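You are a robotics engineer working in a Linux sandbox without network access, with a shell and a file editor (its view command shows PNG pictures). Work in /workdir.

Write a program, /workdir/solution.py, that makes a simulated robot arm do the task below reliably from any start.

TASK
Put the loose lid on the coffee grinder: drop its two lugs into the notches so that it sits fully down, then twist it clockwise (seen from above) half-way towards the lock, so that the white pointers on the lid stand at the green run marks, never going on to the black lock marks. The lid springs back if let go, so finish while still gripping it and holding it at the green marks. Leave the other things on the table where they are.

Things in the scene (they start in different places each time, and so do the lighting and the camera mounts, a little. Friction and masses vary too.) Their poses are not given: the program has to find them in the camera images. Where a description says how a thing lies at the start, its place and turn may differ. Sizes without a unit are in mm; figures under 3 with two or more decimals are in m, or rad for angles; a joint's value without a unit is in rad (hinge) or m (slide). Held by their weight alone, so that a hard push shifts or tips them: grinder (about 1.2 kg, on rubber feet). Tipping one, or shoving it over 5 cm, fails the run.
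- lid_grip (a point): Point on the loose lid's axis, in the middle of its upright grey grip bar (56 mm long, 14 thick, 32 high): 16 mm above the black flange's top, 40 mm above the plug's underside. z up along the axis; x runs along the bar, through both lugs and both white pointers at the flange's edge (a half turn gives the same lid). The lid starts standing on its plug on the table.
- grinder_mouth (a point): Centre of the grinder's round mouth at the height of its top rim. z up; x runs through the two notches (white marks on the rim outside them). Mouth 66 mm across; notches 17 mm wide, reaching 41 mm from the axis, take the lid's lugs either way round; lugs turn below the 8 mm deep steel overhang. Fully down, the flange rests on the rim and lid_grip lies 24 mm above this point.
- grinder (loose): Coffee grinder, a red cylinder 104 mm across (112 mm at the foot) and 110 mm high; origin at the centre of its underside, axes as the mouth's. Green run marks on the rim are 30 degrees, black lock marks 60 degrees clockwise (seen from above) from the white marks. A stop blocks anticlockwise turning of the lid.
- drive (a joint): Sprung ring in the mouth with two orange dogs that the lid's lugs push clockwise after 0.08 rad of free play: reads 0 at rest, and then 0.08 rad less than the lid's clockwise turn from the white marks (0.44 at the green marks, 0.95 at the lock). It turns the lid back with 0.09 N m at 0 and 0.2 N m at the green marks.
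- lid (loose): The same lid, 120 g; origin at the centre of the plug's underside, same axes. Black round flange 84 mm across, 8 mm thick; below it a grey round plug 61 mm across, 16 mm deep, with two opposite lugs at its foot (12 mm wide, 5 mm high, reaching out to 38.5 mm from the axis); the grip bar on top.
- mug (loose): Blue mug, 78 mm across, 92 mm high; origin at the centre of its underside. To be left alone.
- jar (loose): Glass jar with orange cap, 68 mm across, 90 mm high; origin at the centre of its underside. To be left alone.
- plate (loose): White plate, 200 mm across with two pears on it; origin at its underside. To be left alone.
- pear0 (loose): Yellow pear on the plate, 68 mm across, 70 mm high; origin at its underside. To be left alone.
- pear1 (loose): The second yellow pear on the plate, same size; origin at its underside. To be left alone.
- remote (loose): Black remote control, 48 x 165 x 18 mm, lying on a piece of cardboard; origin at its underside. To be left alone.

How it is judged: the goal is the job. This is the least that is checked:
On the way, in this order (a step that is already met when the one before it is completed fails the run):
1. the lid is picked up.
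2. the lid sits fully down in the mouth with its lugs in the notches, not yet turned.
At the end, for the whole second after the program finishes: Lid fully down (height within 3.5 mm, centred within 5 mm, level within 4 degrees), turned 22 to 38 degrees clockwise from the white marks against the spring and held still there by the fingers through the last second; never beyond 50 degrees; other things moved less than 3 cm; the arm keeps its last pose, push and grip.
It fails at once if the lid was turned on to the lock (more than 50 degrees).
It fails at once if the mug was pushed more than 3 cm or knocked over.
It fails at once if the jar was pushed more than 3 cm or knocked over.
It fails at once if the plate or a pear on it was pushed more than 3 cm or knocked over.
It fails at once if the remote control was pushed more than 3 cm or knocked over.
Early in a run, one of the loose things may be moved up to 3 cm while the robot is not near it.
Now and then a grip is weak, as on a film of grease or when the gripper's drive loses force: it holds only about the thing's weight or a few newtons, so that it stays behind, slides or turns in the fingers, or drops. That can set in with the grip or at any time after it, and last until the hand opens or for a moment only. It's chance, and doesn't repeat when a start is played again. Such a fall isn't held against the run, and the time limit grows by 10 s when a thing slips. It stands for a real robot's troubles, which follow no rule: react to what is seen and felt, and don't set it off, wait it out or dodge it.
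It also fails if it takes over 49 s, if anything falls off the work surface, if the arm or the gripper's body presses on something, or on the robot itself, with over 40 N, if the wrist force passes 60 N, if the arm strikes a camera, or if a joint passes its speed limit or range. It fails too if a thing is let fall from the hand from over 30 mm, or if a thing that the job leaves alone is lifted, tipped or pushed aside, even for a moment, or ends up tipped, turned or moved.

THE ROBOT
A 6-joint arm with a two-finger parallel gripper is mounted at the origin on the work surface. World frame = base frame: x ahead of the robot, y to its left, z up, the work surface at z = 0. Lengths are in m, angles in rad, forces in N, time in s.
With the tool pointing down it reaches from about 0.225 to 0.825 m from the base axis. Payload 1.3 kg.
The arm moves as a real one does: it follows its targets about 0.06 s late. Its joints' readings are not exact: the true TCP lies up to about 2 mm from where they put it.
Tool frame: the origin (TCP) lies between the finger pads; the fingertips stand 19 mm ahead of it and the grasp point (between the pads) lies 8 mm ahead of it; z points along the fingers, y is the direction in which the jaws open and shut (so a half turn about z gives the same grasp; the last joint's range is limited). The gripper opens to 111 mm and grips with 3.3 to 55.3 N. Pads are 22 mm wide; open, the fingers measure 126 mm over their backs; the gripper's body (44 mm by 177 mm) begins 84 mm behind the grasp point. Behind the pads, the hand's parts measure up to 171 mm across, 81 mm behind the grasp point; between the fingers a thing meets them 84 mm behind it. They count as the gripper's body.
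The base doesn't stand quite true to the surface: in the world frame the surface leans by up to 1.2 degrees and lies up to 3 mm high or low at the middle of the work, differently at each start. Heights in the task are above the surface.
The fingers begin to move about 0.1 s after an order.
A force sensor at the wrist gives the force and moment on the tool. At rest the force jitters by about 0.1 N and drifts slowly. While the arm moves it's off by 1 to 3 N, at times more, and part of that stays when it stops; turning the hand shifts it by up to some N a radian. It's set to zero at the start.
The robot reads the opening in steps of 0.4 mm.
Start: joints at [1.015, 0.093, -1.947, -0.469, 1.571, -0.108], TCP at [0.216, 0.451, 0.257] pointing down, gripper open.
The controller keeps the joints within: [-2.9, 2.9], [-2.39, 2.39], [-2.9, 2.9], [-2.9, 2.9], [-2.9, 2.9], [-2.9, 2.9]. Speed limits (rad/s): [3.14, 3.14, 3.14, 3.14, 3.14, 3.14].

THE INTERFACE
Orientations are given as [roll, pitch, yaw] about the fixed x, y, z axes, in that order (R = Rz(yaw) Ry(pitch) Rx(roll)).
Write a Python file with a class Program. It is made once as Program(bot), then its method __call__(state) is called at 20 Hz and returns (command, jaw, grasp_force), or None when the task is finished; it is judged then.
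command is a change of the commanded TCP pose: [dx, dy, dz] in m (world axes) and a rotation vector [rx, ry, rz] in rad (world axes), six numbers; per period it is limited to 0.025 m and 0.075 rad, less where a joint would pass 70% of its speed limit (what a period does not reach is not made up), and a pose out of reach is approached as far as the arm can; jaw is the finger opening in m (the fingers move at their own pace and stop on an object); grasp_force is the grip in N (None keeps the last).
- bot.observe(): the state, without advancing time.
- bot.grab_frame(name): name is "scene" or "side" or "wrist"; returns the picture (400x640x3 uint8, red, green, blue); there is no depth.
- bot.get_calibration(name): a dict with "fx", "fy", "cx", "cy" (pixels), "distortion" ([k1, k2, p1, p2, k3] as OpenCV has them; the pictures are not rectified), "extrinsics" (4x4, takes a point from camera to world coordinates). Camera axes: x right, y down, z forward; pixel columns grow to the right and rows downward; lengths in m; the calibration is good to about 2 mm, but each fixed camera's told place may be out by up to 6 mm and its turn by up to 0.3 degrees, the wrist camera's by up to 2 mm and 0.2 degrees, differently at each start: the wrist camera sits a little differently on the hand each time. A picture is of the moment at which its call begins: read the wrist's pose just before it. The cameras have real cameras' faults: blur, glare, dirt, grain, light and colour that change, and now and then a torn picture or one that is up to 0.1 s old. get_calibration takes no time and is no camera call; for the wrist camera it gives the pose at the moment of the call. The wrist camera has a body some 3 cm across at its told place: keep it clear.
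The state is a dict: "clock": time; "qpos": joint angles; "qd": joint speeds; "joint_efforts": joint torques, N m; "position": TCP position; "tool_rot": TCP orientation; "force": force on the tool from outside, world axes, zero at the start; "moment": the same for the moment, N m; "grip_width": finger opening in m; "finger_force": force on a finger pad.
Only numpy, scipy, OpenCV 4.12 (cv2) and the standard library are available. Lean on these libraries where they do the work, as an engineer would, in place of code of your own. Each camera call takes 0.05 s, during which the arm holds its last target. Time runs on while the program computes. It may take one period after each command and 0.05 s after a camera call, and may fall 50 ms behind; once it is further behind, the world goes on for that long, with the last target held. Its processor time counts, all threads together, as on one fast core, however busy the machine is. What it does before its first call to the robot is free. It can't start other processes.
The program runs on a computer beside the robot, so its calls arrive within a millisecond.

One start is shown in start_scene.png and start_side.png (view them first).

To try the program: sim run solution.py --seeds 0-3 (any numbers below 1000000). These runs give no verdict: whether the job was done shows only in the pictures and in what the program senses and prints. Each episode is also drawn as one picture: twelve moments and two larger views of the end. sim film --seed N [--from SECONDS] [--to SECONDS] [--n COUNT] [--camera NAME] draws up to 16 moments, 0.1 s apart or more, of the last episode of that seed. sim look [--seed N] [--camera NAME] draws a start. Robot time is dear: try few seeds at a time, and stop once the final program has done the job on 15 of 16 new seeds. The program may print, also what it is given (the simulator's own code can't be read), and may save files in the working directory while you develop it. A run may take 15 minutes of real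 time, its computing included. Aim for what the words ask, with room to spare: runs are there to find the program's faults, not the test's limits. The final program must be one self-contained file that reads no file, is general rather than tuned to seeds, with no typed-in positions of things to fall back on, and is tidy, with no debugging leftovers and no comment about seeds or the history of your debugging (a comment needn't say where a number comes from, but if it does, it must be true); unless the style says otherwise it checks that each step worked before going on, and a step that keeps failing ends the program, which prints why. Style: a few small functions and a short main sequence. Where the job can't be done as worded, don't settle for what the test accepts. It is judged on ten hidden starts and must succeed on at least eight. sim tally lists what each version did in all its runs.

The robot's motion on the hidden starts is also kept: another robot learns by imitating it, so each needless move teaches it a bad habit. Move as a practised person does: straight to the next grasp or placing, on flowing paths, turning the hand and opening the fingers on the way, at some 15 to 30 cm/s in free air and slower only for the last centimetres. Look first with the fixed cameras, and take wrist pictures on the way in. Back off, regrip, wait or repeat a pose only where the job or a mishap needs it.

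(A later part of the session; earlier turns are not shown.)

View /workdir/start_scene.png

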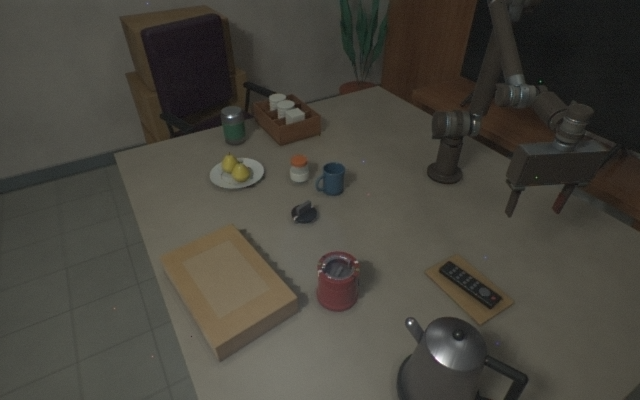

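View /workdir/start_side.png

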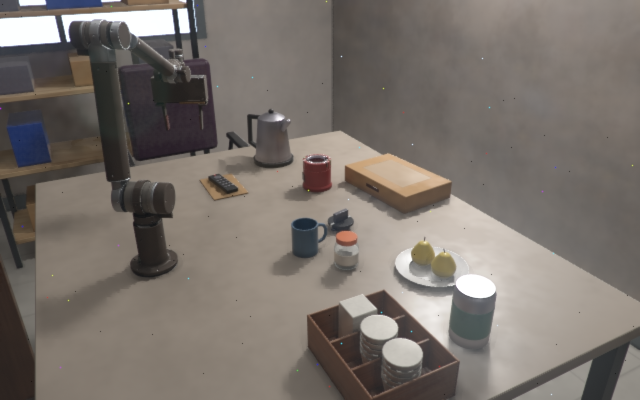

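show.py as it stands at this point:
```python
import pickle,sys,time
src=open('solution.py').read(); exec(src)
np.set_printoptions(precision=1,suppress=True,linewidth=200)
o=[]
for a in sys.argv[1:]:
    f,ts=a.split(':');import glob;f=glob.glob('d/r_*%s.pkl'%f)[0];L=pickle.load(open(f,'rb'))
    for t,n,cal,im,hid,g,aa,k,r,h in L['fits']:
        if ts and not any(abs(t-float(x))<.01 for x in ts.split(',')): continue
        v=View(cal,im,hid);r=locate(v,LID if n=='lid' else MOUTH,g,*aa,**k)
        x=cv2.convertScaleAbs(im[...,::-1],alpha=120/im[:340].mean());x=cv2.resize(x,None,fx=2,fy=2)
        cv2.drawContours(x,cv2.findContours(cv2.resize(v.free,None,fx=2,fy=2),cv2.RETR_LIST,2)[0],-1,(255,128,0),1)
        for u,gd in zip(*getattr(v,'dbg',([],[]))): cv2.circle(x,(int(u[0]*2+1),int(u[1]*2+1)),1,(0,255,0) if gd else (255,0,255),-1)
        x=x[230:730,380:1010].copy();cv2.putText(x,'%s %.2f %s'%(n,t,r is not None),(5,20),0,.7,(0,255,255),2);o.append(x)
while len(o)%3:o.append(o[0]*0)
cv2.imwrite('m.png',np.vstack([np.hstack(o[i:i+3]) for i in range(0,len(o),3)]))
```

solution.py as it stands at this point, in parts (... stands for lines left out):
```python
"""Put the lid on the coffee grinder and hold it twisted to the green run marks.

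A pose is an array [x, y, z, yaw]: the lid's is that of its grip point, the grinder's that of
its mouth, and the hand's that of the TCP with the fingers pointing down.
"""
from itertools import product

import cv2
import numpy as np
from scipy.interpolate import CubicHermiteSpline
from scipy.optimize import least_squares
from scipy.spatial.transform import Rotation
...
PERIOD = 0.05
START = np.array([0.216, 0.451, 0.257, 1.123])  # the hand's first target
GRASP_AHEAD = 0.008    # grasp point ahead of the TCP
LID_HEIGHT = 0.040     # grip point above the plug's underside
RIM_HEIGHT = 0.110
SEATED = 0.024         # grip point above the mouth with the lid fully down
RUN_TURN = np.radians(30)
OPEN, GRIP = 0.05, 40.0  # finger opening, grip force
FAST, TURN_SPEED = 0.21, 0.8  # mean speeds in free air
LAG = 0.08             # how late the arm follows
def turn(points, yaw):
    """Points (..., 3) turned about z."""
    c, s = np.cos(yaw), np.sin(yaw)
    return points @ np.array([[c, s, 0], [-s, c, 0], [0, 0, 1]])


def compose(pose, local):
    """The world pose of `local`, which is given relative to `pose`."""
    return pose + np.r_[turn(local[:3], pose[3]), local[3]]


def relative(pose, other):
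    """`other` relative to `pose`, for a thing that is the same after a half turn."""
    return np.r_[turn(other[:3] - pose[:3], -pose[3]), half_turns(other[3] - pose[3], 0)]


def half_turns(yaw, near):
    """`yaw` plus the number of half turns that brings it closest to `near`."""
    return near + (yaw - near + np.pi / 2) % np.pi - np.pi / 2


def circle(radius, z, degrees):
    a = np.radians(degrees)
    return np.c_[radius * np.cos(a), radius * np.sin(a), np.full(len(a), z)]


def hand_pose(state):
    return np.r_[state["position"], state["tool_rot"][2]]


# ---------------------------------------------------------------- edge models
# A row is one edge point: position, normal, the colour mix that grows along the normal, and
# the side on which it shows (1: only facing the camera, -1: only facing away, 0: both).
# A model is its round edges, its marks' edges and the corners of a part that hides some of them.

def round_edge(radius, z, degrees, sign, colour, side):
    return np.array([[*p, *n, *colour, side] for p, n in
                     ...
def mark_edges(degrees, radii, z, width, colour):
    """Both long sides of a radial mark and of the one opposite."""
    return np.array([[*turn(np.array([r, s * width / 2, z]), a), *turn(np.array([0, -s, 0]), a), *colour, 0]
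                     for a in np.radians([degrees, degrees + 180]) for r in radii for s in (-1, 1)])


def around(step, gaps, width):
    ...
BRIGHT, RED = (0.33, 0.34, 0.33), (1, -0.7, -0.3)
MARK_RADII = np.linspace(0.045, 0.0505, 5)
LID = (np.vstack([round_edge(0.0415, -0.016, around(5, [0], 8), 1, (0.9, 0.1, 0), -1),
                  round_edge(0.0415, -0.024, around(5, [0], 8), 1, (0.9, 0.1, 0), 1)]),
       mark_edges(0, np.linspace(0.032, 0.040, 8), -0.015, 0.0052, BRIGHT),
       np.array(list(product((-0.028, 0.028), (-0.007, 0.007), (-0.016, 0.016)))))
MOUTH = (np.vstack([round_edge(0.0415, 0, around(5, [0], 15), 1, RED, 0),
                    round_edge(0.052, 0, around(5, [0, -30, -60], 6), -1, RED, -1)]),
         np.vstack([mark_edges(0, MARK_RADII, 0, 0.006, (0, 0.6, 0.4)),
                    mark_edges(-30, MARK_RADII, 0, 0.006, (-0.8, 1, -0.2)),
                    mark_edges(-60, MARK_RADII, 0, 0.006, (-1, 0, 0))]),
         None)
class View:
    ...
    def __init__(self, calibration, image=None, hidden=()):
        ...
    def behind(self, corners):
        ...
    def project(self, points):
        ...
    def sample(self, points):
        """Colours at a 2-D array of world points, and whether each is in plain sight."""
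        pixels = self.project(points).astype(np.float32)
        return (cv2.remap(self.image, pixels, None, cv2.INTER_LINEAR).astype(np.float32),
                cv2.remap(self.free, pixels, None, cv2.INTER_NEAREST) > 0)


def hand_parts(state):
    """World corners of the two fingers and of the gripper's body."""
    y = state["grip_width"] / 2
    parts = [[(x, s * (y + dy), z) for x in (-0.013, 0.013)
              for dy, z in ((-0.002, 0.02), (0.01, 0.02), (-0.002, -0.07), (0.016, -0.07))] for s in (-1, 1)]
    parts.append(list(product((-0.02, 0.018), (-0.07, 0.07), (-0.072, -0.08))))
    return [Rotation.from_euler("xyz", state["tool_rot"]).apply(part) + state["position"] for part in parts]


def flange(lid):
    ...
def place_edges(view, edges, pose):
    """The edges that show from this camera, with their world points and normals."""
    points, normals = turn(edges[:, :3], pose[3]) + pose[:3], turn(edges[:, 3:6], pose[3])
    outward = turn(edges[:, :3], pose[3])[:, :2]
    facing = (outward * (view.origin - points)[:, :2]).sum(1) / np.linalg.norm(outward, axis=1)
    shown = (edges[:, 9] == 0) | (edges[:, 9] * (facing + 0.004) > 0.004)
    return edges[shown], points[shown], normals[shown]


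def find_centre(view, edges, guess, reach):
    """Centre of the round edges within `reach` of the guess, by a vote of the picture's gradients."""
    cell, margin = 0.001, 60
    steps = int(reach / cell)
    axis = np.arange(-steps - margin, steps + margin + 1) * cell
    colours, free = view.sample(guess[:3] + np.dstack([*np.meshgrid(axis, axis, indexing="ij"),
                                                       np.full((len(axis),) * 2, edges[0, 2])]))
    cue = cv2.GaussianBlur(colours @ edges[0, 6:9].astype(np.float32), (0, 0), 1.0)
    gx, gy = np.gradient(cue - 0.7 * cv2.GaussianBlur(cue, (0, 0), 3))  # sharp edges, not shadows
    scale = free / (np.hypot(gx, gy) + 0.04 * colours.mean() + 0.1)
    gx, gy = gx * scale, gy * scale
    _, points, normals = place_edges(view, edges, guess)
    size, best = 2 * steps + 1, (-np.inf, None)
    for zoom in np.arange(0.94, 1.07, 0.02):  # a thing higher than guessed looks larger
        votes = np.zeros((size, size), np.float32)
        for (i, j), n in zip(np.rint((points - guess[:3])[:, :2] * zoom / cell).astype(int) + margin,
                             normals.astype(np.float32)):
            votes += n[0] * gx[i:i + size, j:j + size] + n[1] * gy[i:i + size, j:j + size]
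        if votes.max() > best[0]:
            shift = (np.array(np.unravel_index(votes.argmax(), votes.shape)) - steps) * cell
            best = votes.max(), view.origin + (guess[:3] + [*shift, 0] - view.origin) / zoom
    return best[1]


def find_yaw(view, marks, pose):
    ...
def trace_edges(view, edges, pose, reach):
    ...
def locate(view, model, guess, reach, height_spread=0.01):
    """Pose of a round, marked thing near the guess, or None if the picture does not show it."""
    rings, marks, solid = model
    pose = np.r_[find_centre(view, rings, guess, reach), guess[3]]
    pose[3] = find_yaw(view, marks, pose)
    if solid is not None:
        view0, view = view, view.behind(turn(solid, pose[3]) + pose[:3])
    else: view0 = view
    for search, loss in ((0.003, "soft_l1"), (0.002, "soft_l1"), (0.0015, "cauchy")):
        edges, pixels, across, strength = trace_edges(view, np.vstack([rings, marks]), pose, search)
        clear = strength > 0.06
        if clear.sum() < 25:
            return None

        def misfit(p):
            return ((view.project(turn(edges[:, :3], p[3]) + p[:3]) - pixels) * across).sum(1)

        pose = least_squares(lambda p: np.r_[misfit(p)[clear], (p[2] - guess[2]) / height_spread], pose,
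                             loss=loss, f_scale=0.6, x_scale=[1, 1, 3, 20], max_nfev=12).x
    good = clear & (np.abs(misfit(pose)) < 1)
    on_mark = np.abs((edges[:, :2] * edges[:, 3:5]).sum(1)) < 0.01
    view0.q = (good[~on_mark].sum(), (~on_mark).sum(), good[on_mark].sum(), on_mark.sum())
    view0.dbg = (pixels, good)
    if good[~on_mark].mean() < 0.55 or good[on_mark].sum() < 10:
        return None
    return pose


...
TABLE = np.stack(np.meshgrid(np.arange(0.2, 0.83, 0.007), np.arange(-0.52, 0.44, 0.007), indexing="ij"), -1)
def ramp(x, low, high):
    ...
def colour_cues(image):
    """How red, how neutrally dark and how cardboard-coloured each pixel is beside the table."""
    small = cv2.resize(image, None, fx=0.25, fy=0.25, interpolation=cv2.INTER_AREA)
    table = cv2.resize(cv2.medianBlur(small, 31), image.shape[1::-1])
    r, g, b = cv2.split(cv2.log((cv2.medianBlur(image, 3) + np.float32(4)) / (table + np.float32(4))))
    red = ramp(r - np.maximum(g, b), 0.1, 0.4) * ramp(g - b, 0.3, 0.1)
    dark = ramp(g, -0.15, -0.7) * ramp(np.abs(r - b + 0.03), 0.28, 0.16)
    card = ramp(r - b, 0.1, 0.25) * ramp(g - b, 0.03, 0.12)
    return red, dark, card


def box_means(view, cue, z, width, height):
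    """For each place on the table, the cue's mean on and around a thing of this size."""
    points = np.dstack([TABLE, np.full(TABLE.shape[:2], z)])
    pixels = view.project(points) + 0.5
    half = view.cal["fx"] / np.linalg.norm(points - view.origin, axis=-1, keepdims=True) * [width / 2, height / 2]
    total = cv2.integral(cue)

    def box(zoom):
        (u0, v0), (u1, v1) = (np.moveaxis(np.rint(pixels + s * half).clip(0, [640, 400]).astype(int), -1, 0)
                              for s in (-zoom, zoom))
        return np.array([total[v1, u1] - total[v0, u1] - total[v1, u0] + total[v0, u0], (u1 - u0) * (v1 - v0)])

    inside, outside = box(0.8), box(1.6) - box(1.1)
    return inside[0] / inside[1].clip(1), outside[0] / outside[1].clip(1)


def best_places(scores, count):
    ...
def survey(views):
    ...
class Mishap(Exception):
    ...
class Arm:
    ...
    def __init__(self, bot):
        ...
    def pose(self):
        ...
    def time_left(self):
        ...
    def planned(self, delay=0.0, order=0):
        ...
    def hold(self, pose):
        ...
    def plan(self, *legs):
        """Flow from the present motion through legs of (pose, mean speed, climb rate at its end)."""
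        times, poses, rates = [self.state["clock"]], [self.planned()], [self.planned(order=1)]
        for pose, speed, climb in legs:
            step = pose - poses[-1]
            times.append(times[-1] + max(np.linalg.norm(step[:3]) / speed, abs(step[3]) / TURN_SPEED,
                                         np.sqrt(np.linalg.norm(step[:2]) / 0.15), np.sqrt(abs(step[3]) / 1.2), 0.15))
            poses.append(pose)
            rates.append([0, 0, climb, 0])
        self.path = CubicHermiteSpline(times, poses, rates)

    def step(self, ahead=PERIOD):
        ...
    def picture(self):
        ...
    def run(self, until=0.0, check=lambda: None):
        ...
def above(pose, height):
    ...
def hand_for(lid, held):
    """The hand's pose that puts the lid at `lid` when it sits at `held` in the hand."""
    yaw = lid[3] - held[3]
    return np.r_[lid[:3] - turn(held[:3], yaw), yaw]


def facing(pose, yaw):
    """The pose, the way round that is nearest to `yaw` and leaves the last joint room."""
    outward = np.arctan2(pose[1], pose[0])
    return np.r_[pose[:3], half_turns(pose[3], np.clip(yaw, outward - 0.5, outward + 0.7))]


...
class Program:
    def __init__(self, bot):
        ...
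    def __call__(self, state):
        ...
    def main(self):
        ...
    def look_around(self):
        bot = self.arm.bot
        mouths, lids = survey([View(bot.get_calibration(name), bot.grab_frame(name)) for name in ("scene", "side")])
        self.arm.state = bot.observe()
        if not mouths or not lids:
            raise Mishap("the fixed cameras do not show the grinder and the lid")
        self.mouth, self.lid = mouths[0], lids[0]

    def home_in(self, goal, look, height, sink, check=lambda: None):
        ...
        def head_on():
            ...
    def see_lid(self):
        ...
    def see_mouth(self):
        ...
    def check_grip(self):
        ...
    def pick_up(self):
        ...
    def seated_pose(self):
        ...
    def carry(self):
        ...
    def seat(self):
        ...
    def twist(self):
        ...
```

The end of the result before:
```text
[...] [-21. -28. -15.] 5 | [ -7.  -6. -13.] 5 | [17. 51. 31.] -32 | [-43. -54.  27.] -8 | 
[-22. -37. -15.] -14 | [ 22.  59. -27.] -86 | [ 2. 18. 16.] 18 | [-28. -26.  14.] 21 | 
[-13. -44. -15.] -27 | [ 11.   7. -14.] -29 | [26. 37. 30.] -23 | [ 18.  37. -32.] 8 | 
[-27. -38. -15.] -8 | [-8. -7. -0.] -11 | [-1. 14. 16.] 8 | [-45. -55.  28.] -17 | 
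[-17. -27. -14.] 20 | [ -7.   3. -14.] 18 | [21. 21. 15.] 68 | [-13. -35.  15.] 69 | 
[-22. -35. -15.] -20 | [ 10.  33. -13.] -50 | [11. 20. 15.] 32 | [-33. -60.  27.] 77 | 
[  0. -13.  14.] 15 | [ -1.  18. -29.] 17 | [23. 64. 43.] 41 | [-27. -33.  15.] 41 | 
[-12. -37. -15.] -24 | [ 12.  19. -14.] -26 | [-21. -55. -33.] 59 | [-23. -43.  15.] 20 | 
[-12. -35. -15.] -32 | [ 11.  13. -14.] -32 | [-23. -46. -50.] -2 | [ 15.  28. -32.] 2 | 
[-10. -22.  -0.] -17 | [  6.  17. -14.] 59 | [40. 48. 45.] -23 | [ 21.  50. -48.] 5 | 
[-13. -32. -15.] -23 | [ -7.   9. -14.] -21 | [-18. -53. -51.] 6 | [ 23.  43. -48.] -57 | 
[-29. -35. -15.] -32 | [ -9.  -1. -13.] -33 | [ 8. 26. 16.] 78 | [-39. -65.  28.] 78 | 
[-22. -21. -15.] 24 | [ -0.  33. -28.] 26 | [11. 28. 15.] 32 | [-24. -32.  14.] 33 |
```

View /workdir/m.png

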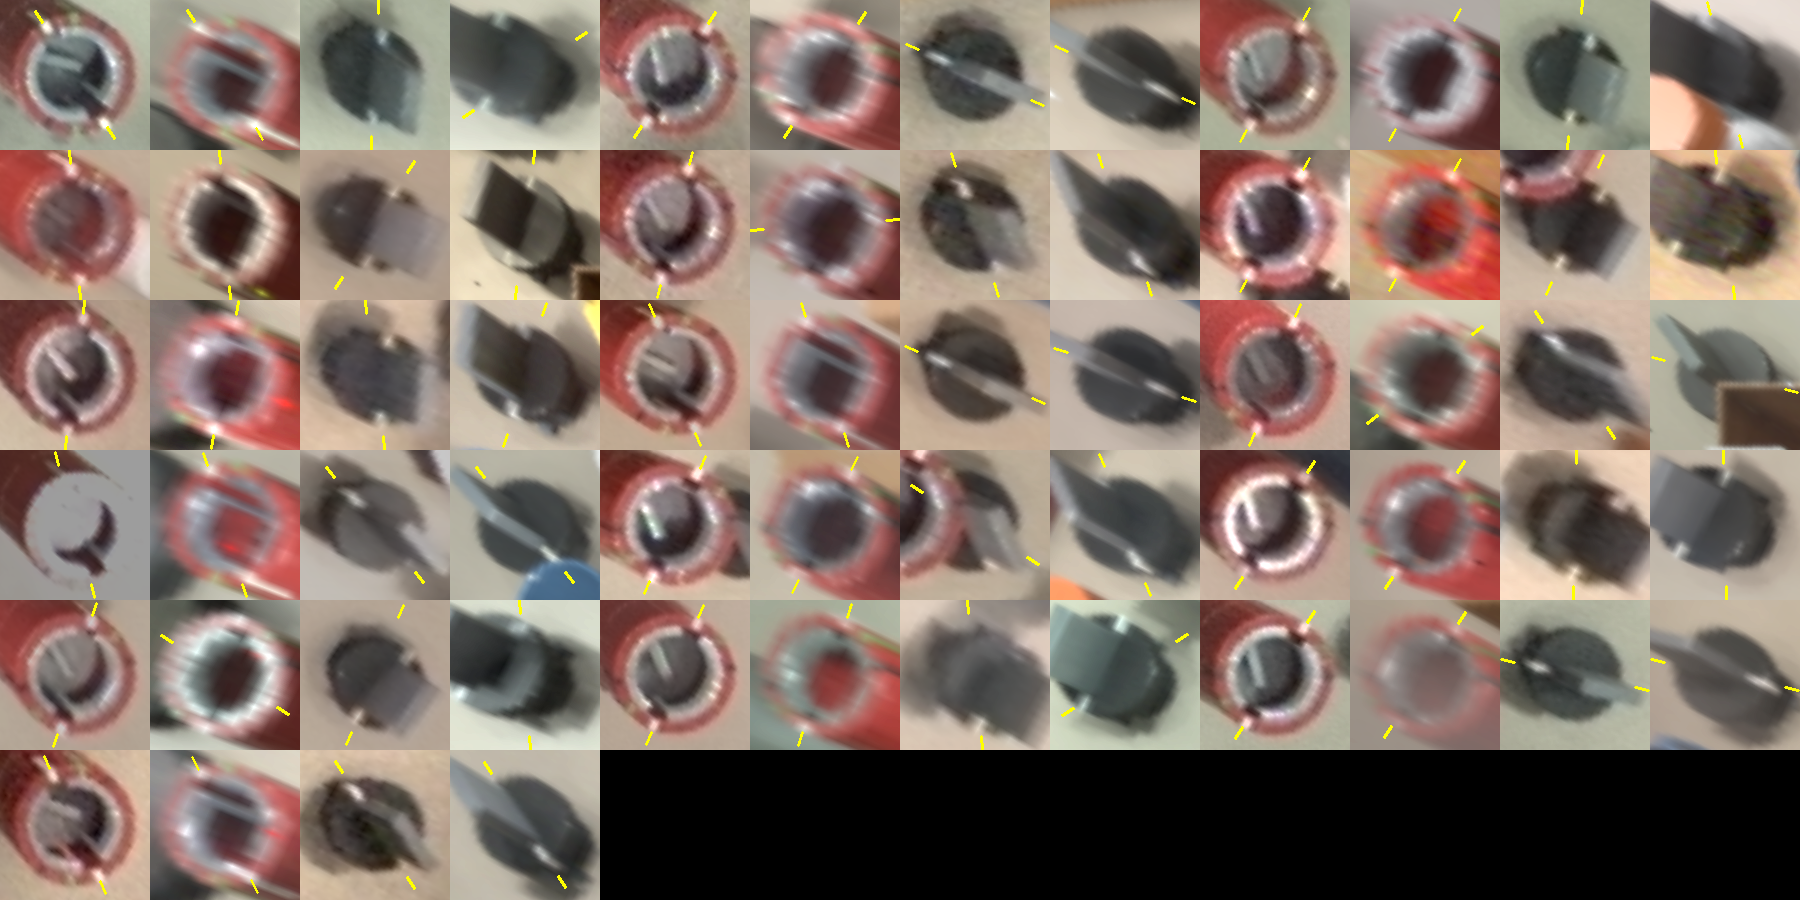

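```bash
cd /workdir; cat > solution.py <<'E'
"""Put the lid on the coffee grinder and hold it twisted to the green run marks.

A pose is an array [x, y, z, yaw]: the lid's is that of its grip point, the grinder's that of
its mouth, and the hand's that of the TCP with the fingers pointing down.
"""
from collections import namedtuple
from itertools import product

import cv2
import numpy as np
from scipy.interpolate import CubicHermiteSpline
from scipy.optimize import least_squares
from scipy.spatial.transform import Rotation

cv2.setNumThreads(1)

PERIOD, LAG = 0.05, 0.06      # control period, and how late the arm follows
START = np.array([0.216, 0.451, 0.257, 1.123])  # the hand's target at the start
FAST, TURN_SPEED = 0.21, 0.8  # mean speeds in free air
OPEN, GRIP = 0.05, 40.0       # finger opening and grip force
GRASP_AHEAD = 0.008           # grasp point ahead of the TCP
BAR_THICKNESS = 0.014
LID_HEIGHT = 0.040            # grip point above the plug's underside
PLUG_DEPTH = 0.016
RIM_HEIGHT = 0.110
SEATED = 0.024                # grip point above the mouth with the lid fully down
RUN_TURN = np.radians(30)
TRIES = 4


# ---------------------------------------------------------------- geometry

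def turn(points, yaw):
    """Points (..., 3) turned about z."""
    c, s = np.cos(yaw), np.sin(yaw)
    return points @ np.array([[c, s, 0], [-s, c, 0], [0, 0, 1]])


def half_turns(yaw, near):
    """`yaw` plus the number of half turns that brings it closest to `near`."""
    return near + (yaw - near + np.pi / 2) % np.pi - np.pi / 2


def compose(pose, local):
    """The world pose of `local`, which is given relative to `pose`."""
    return pose + np.r_[turn(local[:3], pose[3]), local[3]]


def relative(pose, other):
    """`other` relative to `pose`, for a thing that is the same after a half turn."""
    return np.r_[turn(other[:3] - pose[:3], -pose[3]), half_turns(other[3] - pose[3], 0)]


def above(pose, height):
    return pose + [0, 0, height, 0]


def apart(pose, other):
    return np.linalg.norm(pose[:2] - other[:2])


def hand_for(lid, held):
    """The hand's pose that puts the lid at `lid` when it sits at `held` in the hand."""
    yaw = lid[3] - held[3]
    return np.r_[lid[:3] - turn(held[:3], yaw), yaw]


def facing(pose, yaw):
    """The pose, the way round that is nearest to `yaw` and leaves the last joint room."""
    outward = np.arctan2(pose[1], pose[0])
    nearest = half_turns(pose[3], yaw)
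    if abs(nearest - yaw) > 0.3:
        nearest = half_turns(pose[3], np.clip(yaw, outward - 0.3, outward + 0.5))
    return np.r_[pose[:3], nearest]


def circle(radius, z, degrees):
    a = np.radians(degrees)
    return np.c_[radius * np.cos(a), radius * np.sin(a), np.full(len(a), z)]


def hand_pose(state):
    yaw = state["tool_rot"][2]
    return np.r_[state["position"], yaw]


def hand_parts(state):
    """World corners of the two fingers and of the gripper's body."""
    y = state["grip_width"] / 2
    parts = [[(x, s * (y + dy), z) for x in (-0.013, 0.013)
              for dy, z in ((-0.002, 0.02), (0.01, 0.02), (-0.002, -0.07), (0.016, -0.07))] for s in (-1, 1)]
    parts.append(list(product((-0.02, 0.018), (-0.07, 0.07), (-0.072, -0.08))))
    return [Rotation.from_euler("xyz", state["tool_rot"]).apply(part) + state["position"] for part in parts]


def flange(lid):
    """World points that enclose the lid's flange."""
    return lid[:3] + np.vstack([circle(0.043, z, range(0, 360, 10)) for z in (-0.016, -0.024)])


# ---------------------------------------------------------------- edge models
# A row is one edge point: position, normal, the colour mix that grows along the normal, and
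# the side on which it shows (1: only facing the camera, -1: only facing away, 0: both).

Model = namedtuple("Model", "rings marks solids")  # solids: corners of parts that hide edges


def round_edge(radius, z, gaps, gap_width, sign, colour, side):
    """A circle, leaving out the gaps (degrees) and those opposite."""
    degrees = [a for a in range(0, 360, 5) if all(abs((a - g + 90) % 180 - 90) > gap_width for g in gaps)]
    return np.array([[*p, *n, *colour, side] for p, n in zip(circle(radius, z, degrees), circle(sign, 0, degrees))])


def mark_edges(degrees, radii, z, width, colour):
    """Both long sides of a radial mark and of the one opposite."""
    return np.array([[*turn(np.array([r, s * width / 2, z]), a), *turn(np.array([0, -s, 0]), a), *colour, 0]
                     for a in np.radians([degrees, degrees + 180]) for r in radii for s in (-1, 1)])


NOT_BLACK, RED = (0.9, 0.1, 0), (1, -0.7, -0.3)
LID = Model(np.vstack([round_edge(0.0415, -0.016, [0], 8, 1, NOT_BLACK, -1),
                       round_edge(0.0415, -0.024, [0], 8, 1, NOT_BLACK, 1)]),
            mark_edges(0, np.linspace(0.032, 0.040, 8), -0.015, 0.0052, (0.33, 0.34, 0.33)),
            [np.array(list(product((-0.028, 0.028), (-0.007, 0.007), (-0.016, 0.016))))])
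MOUTH = Model(np.vstack([round_edge(0.0415, 0, [0], 15, 1, RED, 0),
                         round_edge(0.052, 0, [0, -30, -60], 6, -1, RED, -1)]),
              np.vstack([mark_edges(degrees, np.linspace(0.045, 0.0505, 5), 0, 0.006, colour) for degrees, colour in
                         ((0, (0, 0.6, 0.4)), (-30, (-0.8, 1, -0.2)), (-60, (-1, 0, 0)))]),
              [])


# ---------------------------------------------------------------- poses from one picture

class View:
    """A picture with its calibration, and the corners of convex parts that stand in the way."""

    def __init__(self, calibration, image, hidden=()):
        self.cal, self.image, self.hidden = calibration, image, list(hidden)
        self.origin = calibration["extrinsics"][:3, 3]
        self.free = np.zeros(image.shape[:2], np.uint8)
        self.free[3:-3, 3:-3] = 1
        for corners in self.hidden:
            pixels = np.rint(self.project(corners)).clip(-3000, 3000).astype(np.int32)
            cv2.fillConvexPoly(self.free, cv2.convexHull(pixels), 0)

    def behind(self, *parts):
        return View(self.cal, self.image, [*self.hidden, *parts])

    def project(self, points):
        cal = self.cal
        p = (points - self.origin) @ cal["extrinsics"][:3, :3]
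        xy = p[..., :2] / np.maximum(p[..., 2:], 0.01)
        r2 = (xy ** 2).sum(-1, keepdims=True)
        k1, k2, _, _, k3 = cal["distortion"]
        return xy * (1 + r2 * (k1 + r2 * (k2 + r2 * k3))) * [cal["fx"], cal["fy"]] + [cal["cx"], cal["cy"]]

    def sample(self, points):
        """Colours at a 2-D array of world points, and whether each is in plain sight."""
        pixels = self.project(points).astype(np.float32)
        return (cv2.remap(self.image, pixels, None, cv2.INTER_LINEAR).astype(np.float32),
                cv2.remap(self.free, pixels, None, cv2.INTER_NEAREST) > 0)


def place_edges(view, edges, pose):
    """The edges that show from this camera, with their world points and normals."""
    offsets, normals = turn(edges[:, :3], pose[3]), turn(edges[:, 3:6], pose[3])
    points, outward = offsets + pose[:3], offsets[:, :2]
    towards = (outward * (view.origin - points)[:, :2]).sum(1) / np.linalg.norm(outward, axis=1)
    shown = (edges[:, 9] == 0) | (edges[:, 9] * (towards + 0.004) > 0.004)
    return edges[shown], points[shown], normals[shown]


def find_centre(view, rings, guess, reach, zooms):
    """Centre of the round edges within `reach` of the guess, by a vote of the picture's gradients."""
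    cell, margin = 0.001, 60
    steps = int(reach / cell)
    axis = np.arange(-steps - margin, steps + margin + 1) * cell
    colours, free = view.sample(guess[:3] + np.dstack([*np.meshgrid(axis, axis, indexing="ij"),
                                                       np.full((len(axis),) * 2, rings[0, 2])]))
    cue = cv2.GaussianBlur(colours @ rings[0, 6:9].astype(np.float32), (0, 0), 1.0)
    gx, gy = np.gradient(cue - 0.7 * cv2.GaussianBlur(cue, (0, 0), 3))  # sharp edges, not shadows
    scale = free / (np.hypot(gx, gy) + 0.04 * colours.mean() + 0.1)
    gx, gy = gx * scale, gy * scale
    _, points, normals = place_edges(view, rings, guess)
    size, most, centre = 2 * steps + 1, -np.inf, None
    for zoom in zooms:  # a thing that is higher than guessed looks larger
        votes = np.zeros((size, size), np.float32)
        cells = np.rint((points - guess[:3])[:, :2] * zoom / cell).astype(int) + margin
        for (i, j), n in zip(cells, normals.astype(np.float32)):
            votes += n[0] * gx[i:i + size, j:j + size] + n[1] * gy[i:i + size, j:j + size]
        if votes.max() > most:
            shift = (np.array(np.unravel_index(votes.argmax(), votes.shape)) - steps) * cell
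            most, centre = votes.max(), view.origin + (guess[:3] + [*shift, 0] - view.origin) / zoom
    return centre


def rough_pose(view, model, guess, reach, zooms=(1,)):
    """The centre from the round edges, then the turn at which the marks stand out best."""
    centre, marks = find_centre(view, model.rings, guess, reach, zooms), model.marks
    yaws = guess[3] + np.radians(np.arange(-90, 90, 1.5))
    (on, on_free), (off, off_free) = (
        view.sample(np.array([turn(marks[:, :3] + d * marks[:, 3:6], yaw) for yaw in yaws]) + centre)
        for d in (0.002, -0.002))
    contrast = ((on - off) * marks[:, 6:9]).sum(-1) * (on_free & off_free)
    return np.r_[centre, yaws[np.minimum(contrast[:, ::2], contrast[:, 1::2]).clip(0).sum(1).argmax()]]


def trace_edges(view, edges, pose, reach):
    """Search across each visible edge: the edges, their pixels and pixel normals, which are clear."""
    edges, points, normals = place_edges(view, edges, pose)
    offsets = np.arange(-reach - 0.00075, reach + 0.00076, 0.00025)
    colours, free = view.sample(points[:, None] + offsets[:, None] * normals[:, None])
    profile = cv2.GaussianBlur((colours * edges[:, None, 6:9]).sum(-1), (5, 1), 1.2)
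    slope = (profile[:, 6:] - profile[:, :-6]) * (free[:, 6:] & free[:, :-6])
    peak = slope.max(1)
    weights = (slope - 0.7 * peak[:, None]).clip(0) + 1e-9
    weights *= np.abs(np.arange(slope.shape[1]) - slope.argmax(1)[:, None]) <= 5
    found = points + (weights @ offsets[3:-3] / weights.sum(1))[:, None] * normals
    pixels = view.project(found)
    along = view.project(found + 0.001 * np.cross(normals, [0, 0, 1])) - pixels
    across = along[:, ::-1] * [1, -1] / np.linalg.norm(along, axis=1, keepdims=True)
    seen = free[:, len(offsets) // 2 - 5:len(offsets) // 2 + 6].all(1)
    clear = peak > 0.06 * (colours.mean((1, 2)) + 5)
    return edges[seen], pixels[seen], across[seen], clear[seen]


def locate(view, model, guess, reach):
    """Pose of a round, marked thing near the guess, or None if the picture does not show it."""
    pose = rough_pose(view, model, guess, reach, np.arange(0.92, 1.09, 0.02))
    view = view.behind(*(turn(solid, pose[3]) + pose[:3] for solid in model.solids))

    def misfit(p):
        return ((view.project(turn(edges[:, :3], p[3]) + p[:3]) - pixels) * across).sum(1)

    for search, loss in ((0.003, "soft_l1"), (0.002, "soft_l1"), (0.0015, "cauchy")):
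        edges, pixels, across, clear = trace_edges(view, np.vstack([model.rings, model.marks]), pose, search)
        if clear.sum() < 25:
            return None
        pose = least_squares(lambda p: np.r_[misfit(p)[clear], (p[2] - guess[2]) / 0.005], pose,
                             loss=loss, f_scale=0.6, x_scale=[1, 1, 3, 20], max_nfev=12).x
    good = clear & (np.abs(misfit(pose)) < 1.2)
    on_mark = np.abs((edges[:, :2] * edges[:, 3:5]).sum(1)) < 0.01
    fits = all(good[part].sum() >= max(10, 0.6 * part.sum()) for part in (on_mark, ~on_mark))
    return pose if fits and abs(pose[2] - guess[2]) < 0.02 else None


# ---------------------------------------------------------------- search with the fixed cameras

TABLE = np.stack(np.meshgrid(np.arange(0.2, 0.83, 0.007), np.arange(-0.52, 0.44, 0.007), indexing="ij"), -1)


def ramp(x, low, high):
    return np.clip((x - low) / (high - low), 0, 1)


def colour_cues(image):
    """How red, how neutrally dark and how cardboard-coloured each pixel is beside the table."""
    small = cv2.resize(image, None, fx=0.25, fy=0.25, interpolation=cv2.INTER_AREA)
    table = cv2.resize(cv2.medianBlur(small, 31), image.shape[1::-1])
    r, g, b = cv2.split(cv2.log((cv2.medianBlur(image, 3) + np.float32(4)) / (table + np.float32(4))))
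    red = ramp(r - np.maximum(g, b), 0.1, 0.4) * ramp(g - b, 0.3, 0.1)
    dark = ramp(g, -0.15, -0.7) * ramp(np.abs(r - b + 0.03), 0.28, 0.16)
    card = ramp(r - b, 0.1, 0.25) * ramp(g - b, 0.03, 0.12)
    return red, dark, card


def box_means(view, cue, z, width, height):
    """For each place on the table, the cue's mean on and around a thing of this size."""
    points = np.dstack([TABLE, np.full(TABLE.shape[:2], z)])
    pixels = view.project(points) + 0.5
    half = view.cal["fx"] / np.linalg.norm(points - view.origin, axis=-1, keepdims=True) * [width / 2, height / 2]
    total = cv2.integral(cue)

    def box(zoom):
        (u0, v0), (u1, v1) = (np.moveaxis(np.rint(pixels + s * half).clip(0, cue.shape[::-1]).astype(int), -1, 0)
                              for s in (-zoom, zoom))
        return np.array([total[v1, u1] - total[v0, u1] - total[v1, u0] + total[v0, u0], (u1 - u0) * (v1 - v0)])

    inside, outside = box(0.8), box(1.6) - box(1.1)
    return inside[0] / inside[1].clip(1), outside[0] / outside[1].clip(1)


def best_place(scores, z, ruled_out=()):
    """The pose on the table that both cameras score best, or None."""
    score = np.sum(scores, 0) + np.min(scores, 0)
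    for pose in ruled_out:
        score[np.linalg.norm(TABLE - pose[:2], axis=-1) < 0.07] = 0
    return np.r_[TABLE[np.unravel_index(score.argmax(), score.shape)], z, 0] if score.max() > 0.4 else None


def survey(views, not_lid):
    """Rough poses of the mouth and the lid, or None; the first view is the steeper one."""
    reds, darks, cards = [], [], []
    for view in views:
        red, dark, card = colour_cues(view.image)
        reds.append(np.subtract(*box_means(view, red, 0.045, 0.104, 0.10)))
        darks.append(np.subtract(*box_means(view, dark, 0.025, 0.084, 0.06)))
        cards.append(box_means(view, card, 0.015, 0.084, 0.06)[1])
    mouth = best_place(reds, RIM_HEIGHT)
    # The remote is dark too, but it lies on cardboard.
    lid = best_place(np.array(darks) - 1.5 * np.min(cards, 0), LID_HEIGHT, not_lid)
    if mouth is None or lid is None:
        return None
    return rough_pose(views[0], MOUTH, mouth, 0.04), rough_pose(views[0], LID, lid, 0.025)


# ---------------------------------------------------------------- the arm

class Arm:
    """Follows a smooth path that can be planned anew under way. Moves are generators of commands."""

    def __init__(self, bot):
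        self.bot, self.state = bot, bot.observe()
        self.jaw = OPEN
        self.target = START.copy()  # what the controller has been told
        self.trim = np.zeros(4)     # makes up for friction in the joints
        self.hold(START)

    @property
    def pose(self):
        pose = hand_pose(self.state)
        pose[3] = half_turns(pose[3], self.target[3])
        return pose

    @property
    def time_left(self):
        return self.path.x[-1] - self.time

    def planned(self, delay=0.0, order=0):
        return self.path(np.clip(self.time + delay, *self.path.x[[0, -1]]), order)

    def hold(self, pose):
        self.path, self.time = CubicHermiteSpline([-1, 0], [pose, pose], np.zeros((2, 4))), 0.0

    def plan(self, *legs):
        """Flow from the present motion through legs of (pose, mean speed, climb rate at its end)."""
        times, poses, rates = [0.0], [self.planned()], [self.planned(order=1)]
        for pose, speed, climb in legs:
            step = pose - poses[-1]
            times.append(times[-1] + max(np.linalg.norm(step[:3]) / speed, np.sqrt(np.linalg.norm(step[:2]) / 0.15),
                                         abs(step[3]) / TURN_SPEED, np.sqrt(abs(step[3]) / 1.2), 0.15))
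            poses.append(pose)
            rates.append([0, 0, climb, 0])
        self.path, self.time = CubicHermiteSpline(times, poses, rates), 0.0

    def step(self, pace=1.0):
        """One period along the path, at this share of the planned speed."""
        slow = np.linalg.norm(self.planned(order=1)[:2]) < 0.04
        error = ((self.planned(-LAG) - self.pose) * [slow, slow, 0, 0]).clip(-0.003, 0.003)
        self.trim = (0.92 * self.trim + 0.15 * error).clip(-0.005, 0.005)
        self.time += pace * PERIOD
        move = self.planned() + self.trim + 0.4 * error - self.target
        move[:3] *= min(1, 0.024 / (np.linalg.norm(move[:3]) + 1e-9))
        move[3] = np.clip(move[3], -0.074, 0.074)
        self.target += move
        self.state = yield np.r_[move[:3], 0, 0, move[3]], self.jaw, GRIP

    def run(self, until=0.0, check=lambda: None):
        """Follow the path until `until` seconds of it are left, checking at every period."""
        while self.time_left > until:
            yield from self.step()
            check()

    def picture(self):
        """A wrist picture on the move and the hand's pose then; eases off, as the call holds the arm."""
        yield from self.step(0.5)
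        self.state = self.bot.observe()
        hand = self.pose
        view = View(self.bot.get_calibration("wrist"), self.bot.grab_frame("wrist"), hand_parts(self.state))
        yield from self.step(0.5)
        return view, hand

    def fingers(self, width):
        """Open the fingers, or close them until they stand still."""
        self.jaw, widths = width, []
        while len(widths) < 4 or abs(widths[-1] - widths[-2]) > 0.001 and len(widths) < 20:
            yield from self.step()
            widths.append(self.state["grip_width"])
            if width == 0 and self.state["finger_force"] > 0.9 * GRIP:
                break


# ---------------------------------------------------------------- the job

class Failure(Exception):
    """The job cannot go on."""


class LidLost(Exception):
    """The lid is not where it should be; it has to be found and grasped again."""


class Program:
    def __init__(self, bot):
        self.arm = Arm(bot)
        self.lid = self.mouth = None
        self.held = None   # the lid's pose in the hand
        self.not_lid = []  # places where the wrist camera found no lid
        self.job, self.started = self.main(), False

    def __call__(self, state):
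        try:
            command = self.job.send(state if self.started else None)
        except StopIteration:
            return None
        self.started = True
        return command

    def main(self):
        try:
            self.look_around()
            for _ in range(TRIES):
                try:
                    yield from self.grasp()
                    if not self.lid_is_down(self.lid):
                        yield from self.put_on()
                    yield from self.twist()
                    return
                except LidLost as mishap:
                    print("Trying again:", mishap)
                    yield from self.find_lid_again()
            raise Failure("the lid was lost too often")
        except Failure as failure:
            print("Stopped:", failure)

    # ---- looking and checking

    def look_around(self):
        bot = self.arm.bot
        for _ in range(TRIES):
            found = survey([View(bot.get_calibration(name), bot.grab_frame(name)) for name in ("scene", "side")],
                           self.not_lid)
            if found:
                self.mouth = found[0] if self.mouth is None else self.mouth
                self.lid = facing(found[1], self.arm.pose[3])
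                return
        raise Failure("the fixed cameras do not show the grinder and the lid")

    def see_lid(self):
        view, _ = yield from self.arm.picture()
        found = locate(view, LID, self.lid, 0.05)
        if found is not None:
            self.lid = facing(found, self.lid[3])
        return found is not None

    def see_mouth(self):
        """Measure the held lid and the mouth in one picture, so that the camera's errors cancel."""
        view, hand = yield from self.arm.picture()
        lid = locate(view, LID, compose(hand, self.held), 0.012)
        if lid is not None:
            self.held = relative(hand, lid)
        self.lid = compose(hand, self.held)
        yield from self.arm.step()
        found = locate(view.behind(flange(self.lid)), MOUTH, self.mouth, 0.045)
        if found is not None:
            self.mouth = facing(found, self.mouth[3])
        return found is not None

    def lid_is_down(self, lid):
        return apart(lid, self.mouth) < 0.008 and abs(lid[2] - self.mouth[2] - SEATED) < PLUG_DEPTH / 2

    def check_held(self):
        if self.arm.state["grip_width"] < 0.7 * BAR_THICKNESS:
            raise LidLost("the lid is not between the fingers")

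    def grip_is_firm(self):
        state = self.arm.state
        return state["finger_force"] > GRIP / 2 and state["grip_width"] < BAR_THICKNESS + 0.002

    # ---- moves

    def home_in(self, goal, look, height, sink, check=lambda: None):
        """Swing in to `height` above goal(), which look() corrects on the way; True once it is sure."""
        arm = self.arm

        def head_on():
            arm.plan((above(goal(), height), FAST, -sink), (above(goal(), height - 0.02), sink / 2, 0))

        head_on()
        if apart(arm.pose, goal()) > 0.08:
            while apart(arm.planned(), goal()) > 0.08:
                yield from arm.step()
                check()
            yield from look()
            head_on()
        yield from arm.run(until=0.04 / sink, check=check)
        for _ in range(TRIES):
            if (yield from look()):
                if apart(arm.pose, goal()) < 0.012 and abs(arm.pose[3] - goal()[3]) < 0.15:
                    return True
                arm.plan((above(goal(), height - 0.01), FAST, 0))
                yield from arm.run(check=check)
            check()
        return False

    def grasp(self):
        arm = self.arm
        if not (yield from self.home_in(lambda: above(self.lid, GRASP_AHEAD), self.see_lid, 0.10, 0.12)):
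            self.not_lid.append(self.lid)
            raise LidLost("the wrist camera shows no lid here")
        free = arm.state["force"][2]

        def check_clear():
            if arm.state["force"][2] - free > 12:
                arm.hold(above(arm.pose, 0.003))
                raise LidLost("the fingers came down on something")

        goal = above(self.lid, GRASP_AHEAD)
        arm.plan((above(goal, 0.035), 0.12, -0.11), (goal, 0.065, 0))
        yield from arm.run(until=0.1, check=check_clear)
        yield from arm.fingers(0)
        self.check_held()
        self.held = relative(arm.pose, self.lid) * [1, 0, 1, 0]  # the jaws centre and square the bar
        self.mouth = facing(self.mouth, arm.pose[3])

    def seated_hand(self):
        return hand_for(above(self.mouth, SEATED), self.held)

    def put_on(self):
        arm = self.arm
        for _ in range(TRIES):
            rise = max(self.seated_hand()[2] + 0.025 - arm.planned()[2], 0.025)
            far = apart(arm.pose, self.mouth) > 0.08
            arm.plan((above(arm.planned(), rise), 0.15 if far else 0.07, 0.18 if far else 0.08))
            yield from arm.run(until=PERIOD, check=self.check_held)
            if not (yield from self.home_in(self.seated_hand, self.see_mouth, 0.07, 0.07, self.check_held)):
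                raise Failure("the wrist camera does not show the grinder's mouth")
            if (yield from self.lower_in()):
                return
            print("Trying again: the lid did not go fully down")
        raise Failure("the lid does not go into the mouth")

    def lower_in(self):
        """Lower the lid until it is felt to rest; True if it is then fully down."""
        arm, goal = self.arm, self.seated_hand()
        arm.plan((above(goal, PLUG_DEPTH + 0.007), 0.06, -0.035), (above(goal, -0.012), 0.03, -0.02))
        free, patience = [arm.state["force"][2]], 20
        while arm.time_left > 0 and arm.state["force"][2] - np.median(free) < 5:
            gap = arm.pose[2] - goal[2] - PLUG_DEPTH
            if gap > 0.003:
                free.append(arm.state["force"][2])
            off_centre = 0.002 < gap < 0.008 and apart(arm.pose, goal) > 0.0013 and patience > 0
            patience -= off_centre
            yield from arm.step(0.15 if off_centre else 1)
            self.check_held()
        resting = arm.time_left > 0
        arm.hold(np.r_[goal[:2], arm.pose[2] - 0.001, goal[3]])
        return resting and arm.pose[2] < goal[2] + PLUG_DEPTH / 2

    def turn_to(self, angle):
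        """Turn the seated lid to `angle` clockwise from the white marks."""
        arm = self.arm
        lid = compose(arm.planned(), self.held)
        arm.plan((hand_for(np.r_[lid[:3], self.mouth[3] - angle], self.held), FAST, 0))
        yield from arm.run(until=-LAG, check=self.check_held)

    def twist(self):
        """Twist to the green marks and check by eye; a grip that gives way is renewed at the white marks."""
        for _ in range(TRIES):
            if not self.grip_is_firm():
                print("Trying again: the grip is weak")
                yield from self.turn_to(0)
                yield from self.arm.fingers(BAR_THICKNESS + 0.012)
                yield from self.arm.fingers(0)
                self.held[3] = 0
            yield from self.turn_to(RUN_TURN)
            if (yield from self.see_mouth()) and self.grip_is_firm():
                if not self.lid_is_down(self.lid):
                    raise LidLost("the lid is not fully down")
                if abs(relative(self.mouth, self.lid)[3] + RUN_TURN) < np.radians(3):
                    return
        raise Failure("the lid is not seen to stand at the green marks")

    def find_lid_again(self):
        """Let go, rise for a view, and look for the lid below the hand, then all over the table."""
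        arm = self.arm
        spot = arm.pose
        guesses = [np.r_[spot[:2], self.mouth[2] - RIM_HEIGHT + LID_HEIGHT, spot[3]]]
        if apart(spot, self.mouth) < 0.1:
            guesses.insert(0, above(self.mouth, SEATED + PLUG_DEPTH / 2))
        arm.plan((arm.planned() + 0.1 * arm.planned(order=1), FAST, 0))
        yield from arm.fingers(OPEN)
        here = arm.planned()
        arm.plan((np.r_[here[:2], max(here[2], guesses[0][2] + 0.12), here[3]], 0.15, 0))
        yield from arm.run()
        for guess in guesses * 2:
            view, hand = yield from arm.picture()
            found = locate(view, LID, guess, 0.08)
            if found is not None:
                self.lid = facing(found, hand[3])
                return
        self.look_around()
        if apart(here, self.lid) > 0.08 and arm.planned()[2] < RIM_HEIGHT + 0.08:
            arm.plan((np.r_[here[:2], RIM_HEIGHT + 0.08, here[3]], 0.12, 0.1))
            yield from arm.run(until=PERIOD)
E
python3 - <<'E'
s=open('solution.py').read()
s=s.replace('''def hand_pose(state):
    yaw = state["tool_rot"][2]
    return np.r_[state["position"], yaw]


''','').replace('''        pose = hand_pose(self.state)
        pose[3] = half_turns(pose[3], self.target[3])
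        return pose
''','''        return np.r_[self.state["position"], half_turns(self.state["tool_rot"][2], self.target[3])]
''')
open('solution.py','w').write(s)
E
cat > mk.py <<'E'
import sys
s=open('solution.py').read()
s=s.replace("    view = view.behind(*(turn(solid","    view0 = view\n    view = view.behind(*(turn(solid").replace("    fits = all(","    view0.q = (good[~on_mark].sum(), (~on_mark).sum(), good[on_mark].sum(), on_mark.sum()); view0.dbg = (pixels, good)\n    fits = all(")
open('inst.py','w').write(s)
open('dev.py','w').write(s+open('harness.py').read()+''.join(open(f).read() for f in sys.argv[1:]))
E
sed -i "s/open('solution.py')/open('inst.py')/" show.py
cat > off.py <<'E'
import pickle,glob,sys
exec(open('inst.py').read())
np.set_printoptions(precision=1,suppress=True,linewidth=200);S=[1e3,1e3,1e3,57.3]
for f in sorted(glob.glob('d/r_*'))[int(sys.argv[1]):]:
    print(f)
    for t,n,cal,im,hid,g,aa,k,r0,h in pickle.load(open(f,'rb'))['fits']:
        v=View(cal,im,hid);r=locate(v,LID if n=='lid' else MOUTH,g,aa[0])
        print(' %.2f'%t,n,None if r is None else (r if aa[0]>.02 else relative(h,r))*S,np.array(getattr(v,'q',0)))
E
python3 mk.py; python3 off.py 0
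```

```text
d/r_1799214785212.pkl
 2.05 lid [584.6 -26.5  33.4 -15.1] [57 58 22 22]
 2.45 lid [584.6 -23.7  35.5 -15.6] [64 64 31 31]
 3.30 lid [584.7 -20.9  36.5 -15.5] [51 53 16 16]
 5.50 lid [  0.5  -1.  -18.6   0.4] [44 44 16 16]
 5.55 mouth None 0
 6.20 lid [ 9.4 -8.7 -8.6  0.4] [36 42 16 16]
 6.25 mouth None [23 34 10 10]
 6.95 lid [-0.1 -1.8 -6.3  0.1] [41 42 16 16]
 7.00 mouth None 0
 7.10 lid [ 0.5 -0.6 -5.6  0.1] [41 42 16 16]
 7.15 mouth None 0
 7.25 lid [ 0.  -0.9 -6.7  0.2] [41 42 16 16]
 7.30 mouth None 0
 7.40 lid [-0.1 -1.1 -7.7  0.2] [41 42 16 16]
 7.45 mouth None 0
d/r_1799214786421.pkl
 1.65 lid [448.3  17.2  36.4  -7.5] [60 62 28 28]
 1.95 lid [448.8  19.3  38.2  -8. ] [55 56 23 23]
 2.85 lid [450.5  21.3  40.6  -8.2] [53 54 16 16]
 5.80 lid [ -8.1 -18.5  -9.7   0.1] [42 42 16 16]
 5.85 mouth [605.8 265.1 107.4  29.9] [88 90 60 60]
 6.10 lid [ -6.  -10.2  -7.9  -2.6] [42 43 16 16]
 6.15 mouth [604.7 265.  107.5  30.2] [66 67 40 40]
 7.00 lid [ 1.5  1.4 -6.2  0.2] [41 44 16 16]
 7.05 mouth None [ 8  8 23 23]
 9.50 lid None [24 43 15 16]
 9.55 mouth [604.3 264.5 107.9  29.7] [32 33 28 30]
d/r_1799214788380.pkl
 3.25 lid [ 532.8 -379.6   30.   -18.2] [64 64 29 29]
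 3.65 lid [ 533.5 -378.1   31.2  -18.7] [64 64 29 31]
 4.50 lid [ 513.8 -376.1   32.   -18.4] [46 46 16 16]
 5.05 lid [ 514.5 -376.5   33.5  -18.4] [56 56 16 16]
 8.50 lid [  2.8 -17.3 -12.3   0.6] [41 43 16 16]
 8.55 mouth [556.9  45.8 109.7   5.3] [86 89 60 60]
 8.80 lid [  2.5 -17.2 -12.5  -1. ] [39 43 16 16]
 8.85 mouth [555.6  46.2 108.4   5.1] [63 65 58 60]
 9.60 lid [-0.3 -1.3 -8.9  0.4] [41 42 16 16]
 9.65 mouth [554.8  45.3 109.1   4.9] [18 18 24 24]
 11.95 lid [ 2.3 -2.1 -4.8  3.7] [26 43 16 16]
 12.00 mouth [554.2  45.7 108.9   4.5] [33 33 30 30]
d/r_1799214788704.pkl
 2.35 lid [695.6 -23.6  36.8  64. ] [60 60 16 20]
 2.75 lid [696.1 -21.9  39.8  64.8] [61 62 16 16]
 3.60 lid [708.   -8.6  41.3  65.1] [60 60 20 20]
 4.15 lid [707.8  -8.7  40.8  65.3] [56 57 16 16]
 7.30 lid [ -7.7 -15.6  -7.4   0.4] [42 42 16 16]
 7.35 mouth [537.3 275.6 117.4 146.5] [78 93 49 60]
 7.60 lid [ -7.8 -13.   -7.1  -1.2] [40 42 16 16]
 7.65 mouth [536.  274.8 115.1 146.3] [74 77 30 30]
 9.50 lid [ 1.  -1.4 -3.8  0. ] [39 42 16 16]
 9.55 mouth [538.7 276.6 116.6 146.2] [18 19 29 29]
 12.10 lid [ 1.8 -1.4 -6.2  0.1] [38 42 16 16]
 12.15 mouth [538.3 275.3 115.5 145.9] [32 32 30 30]
```

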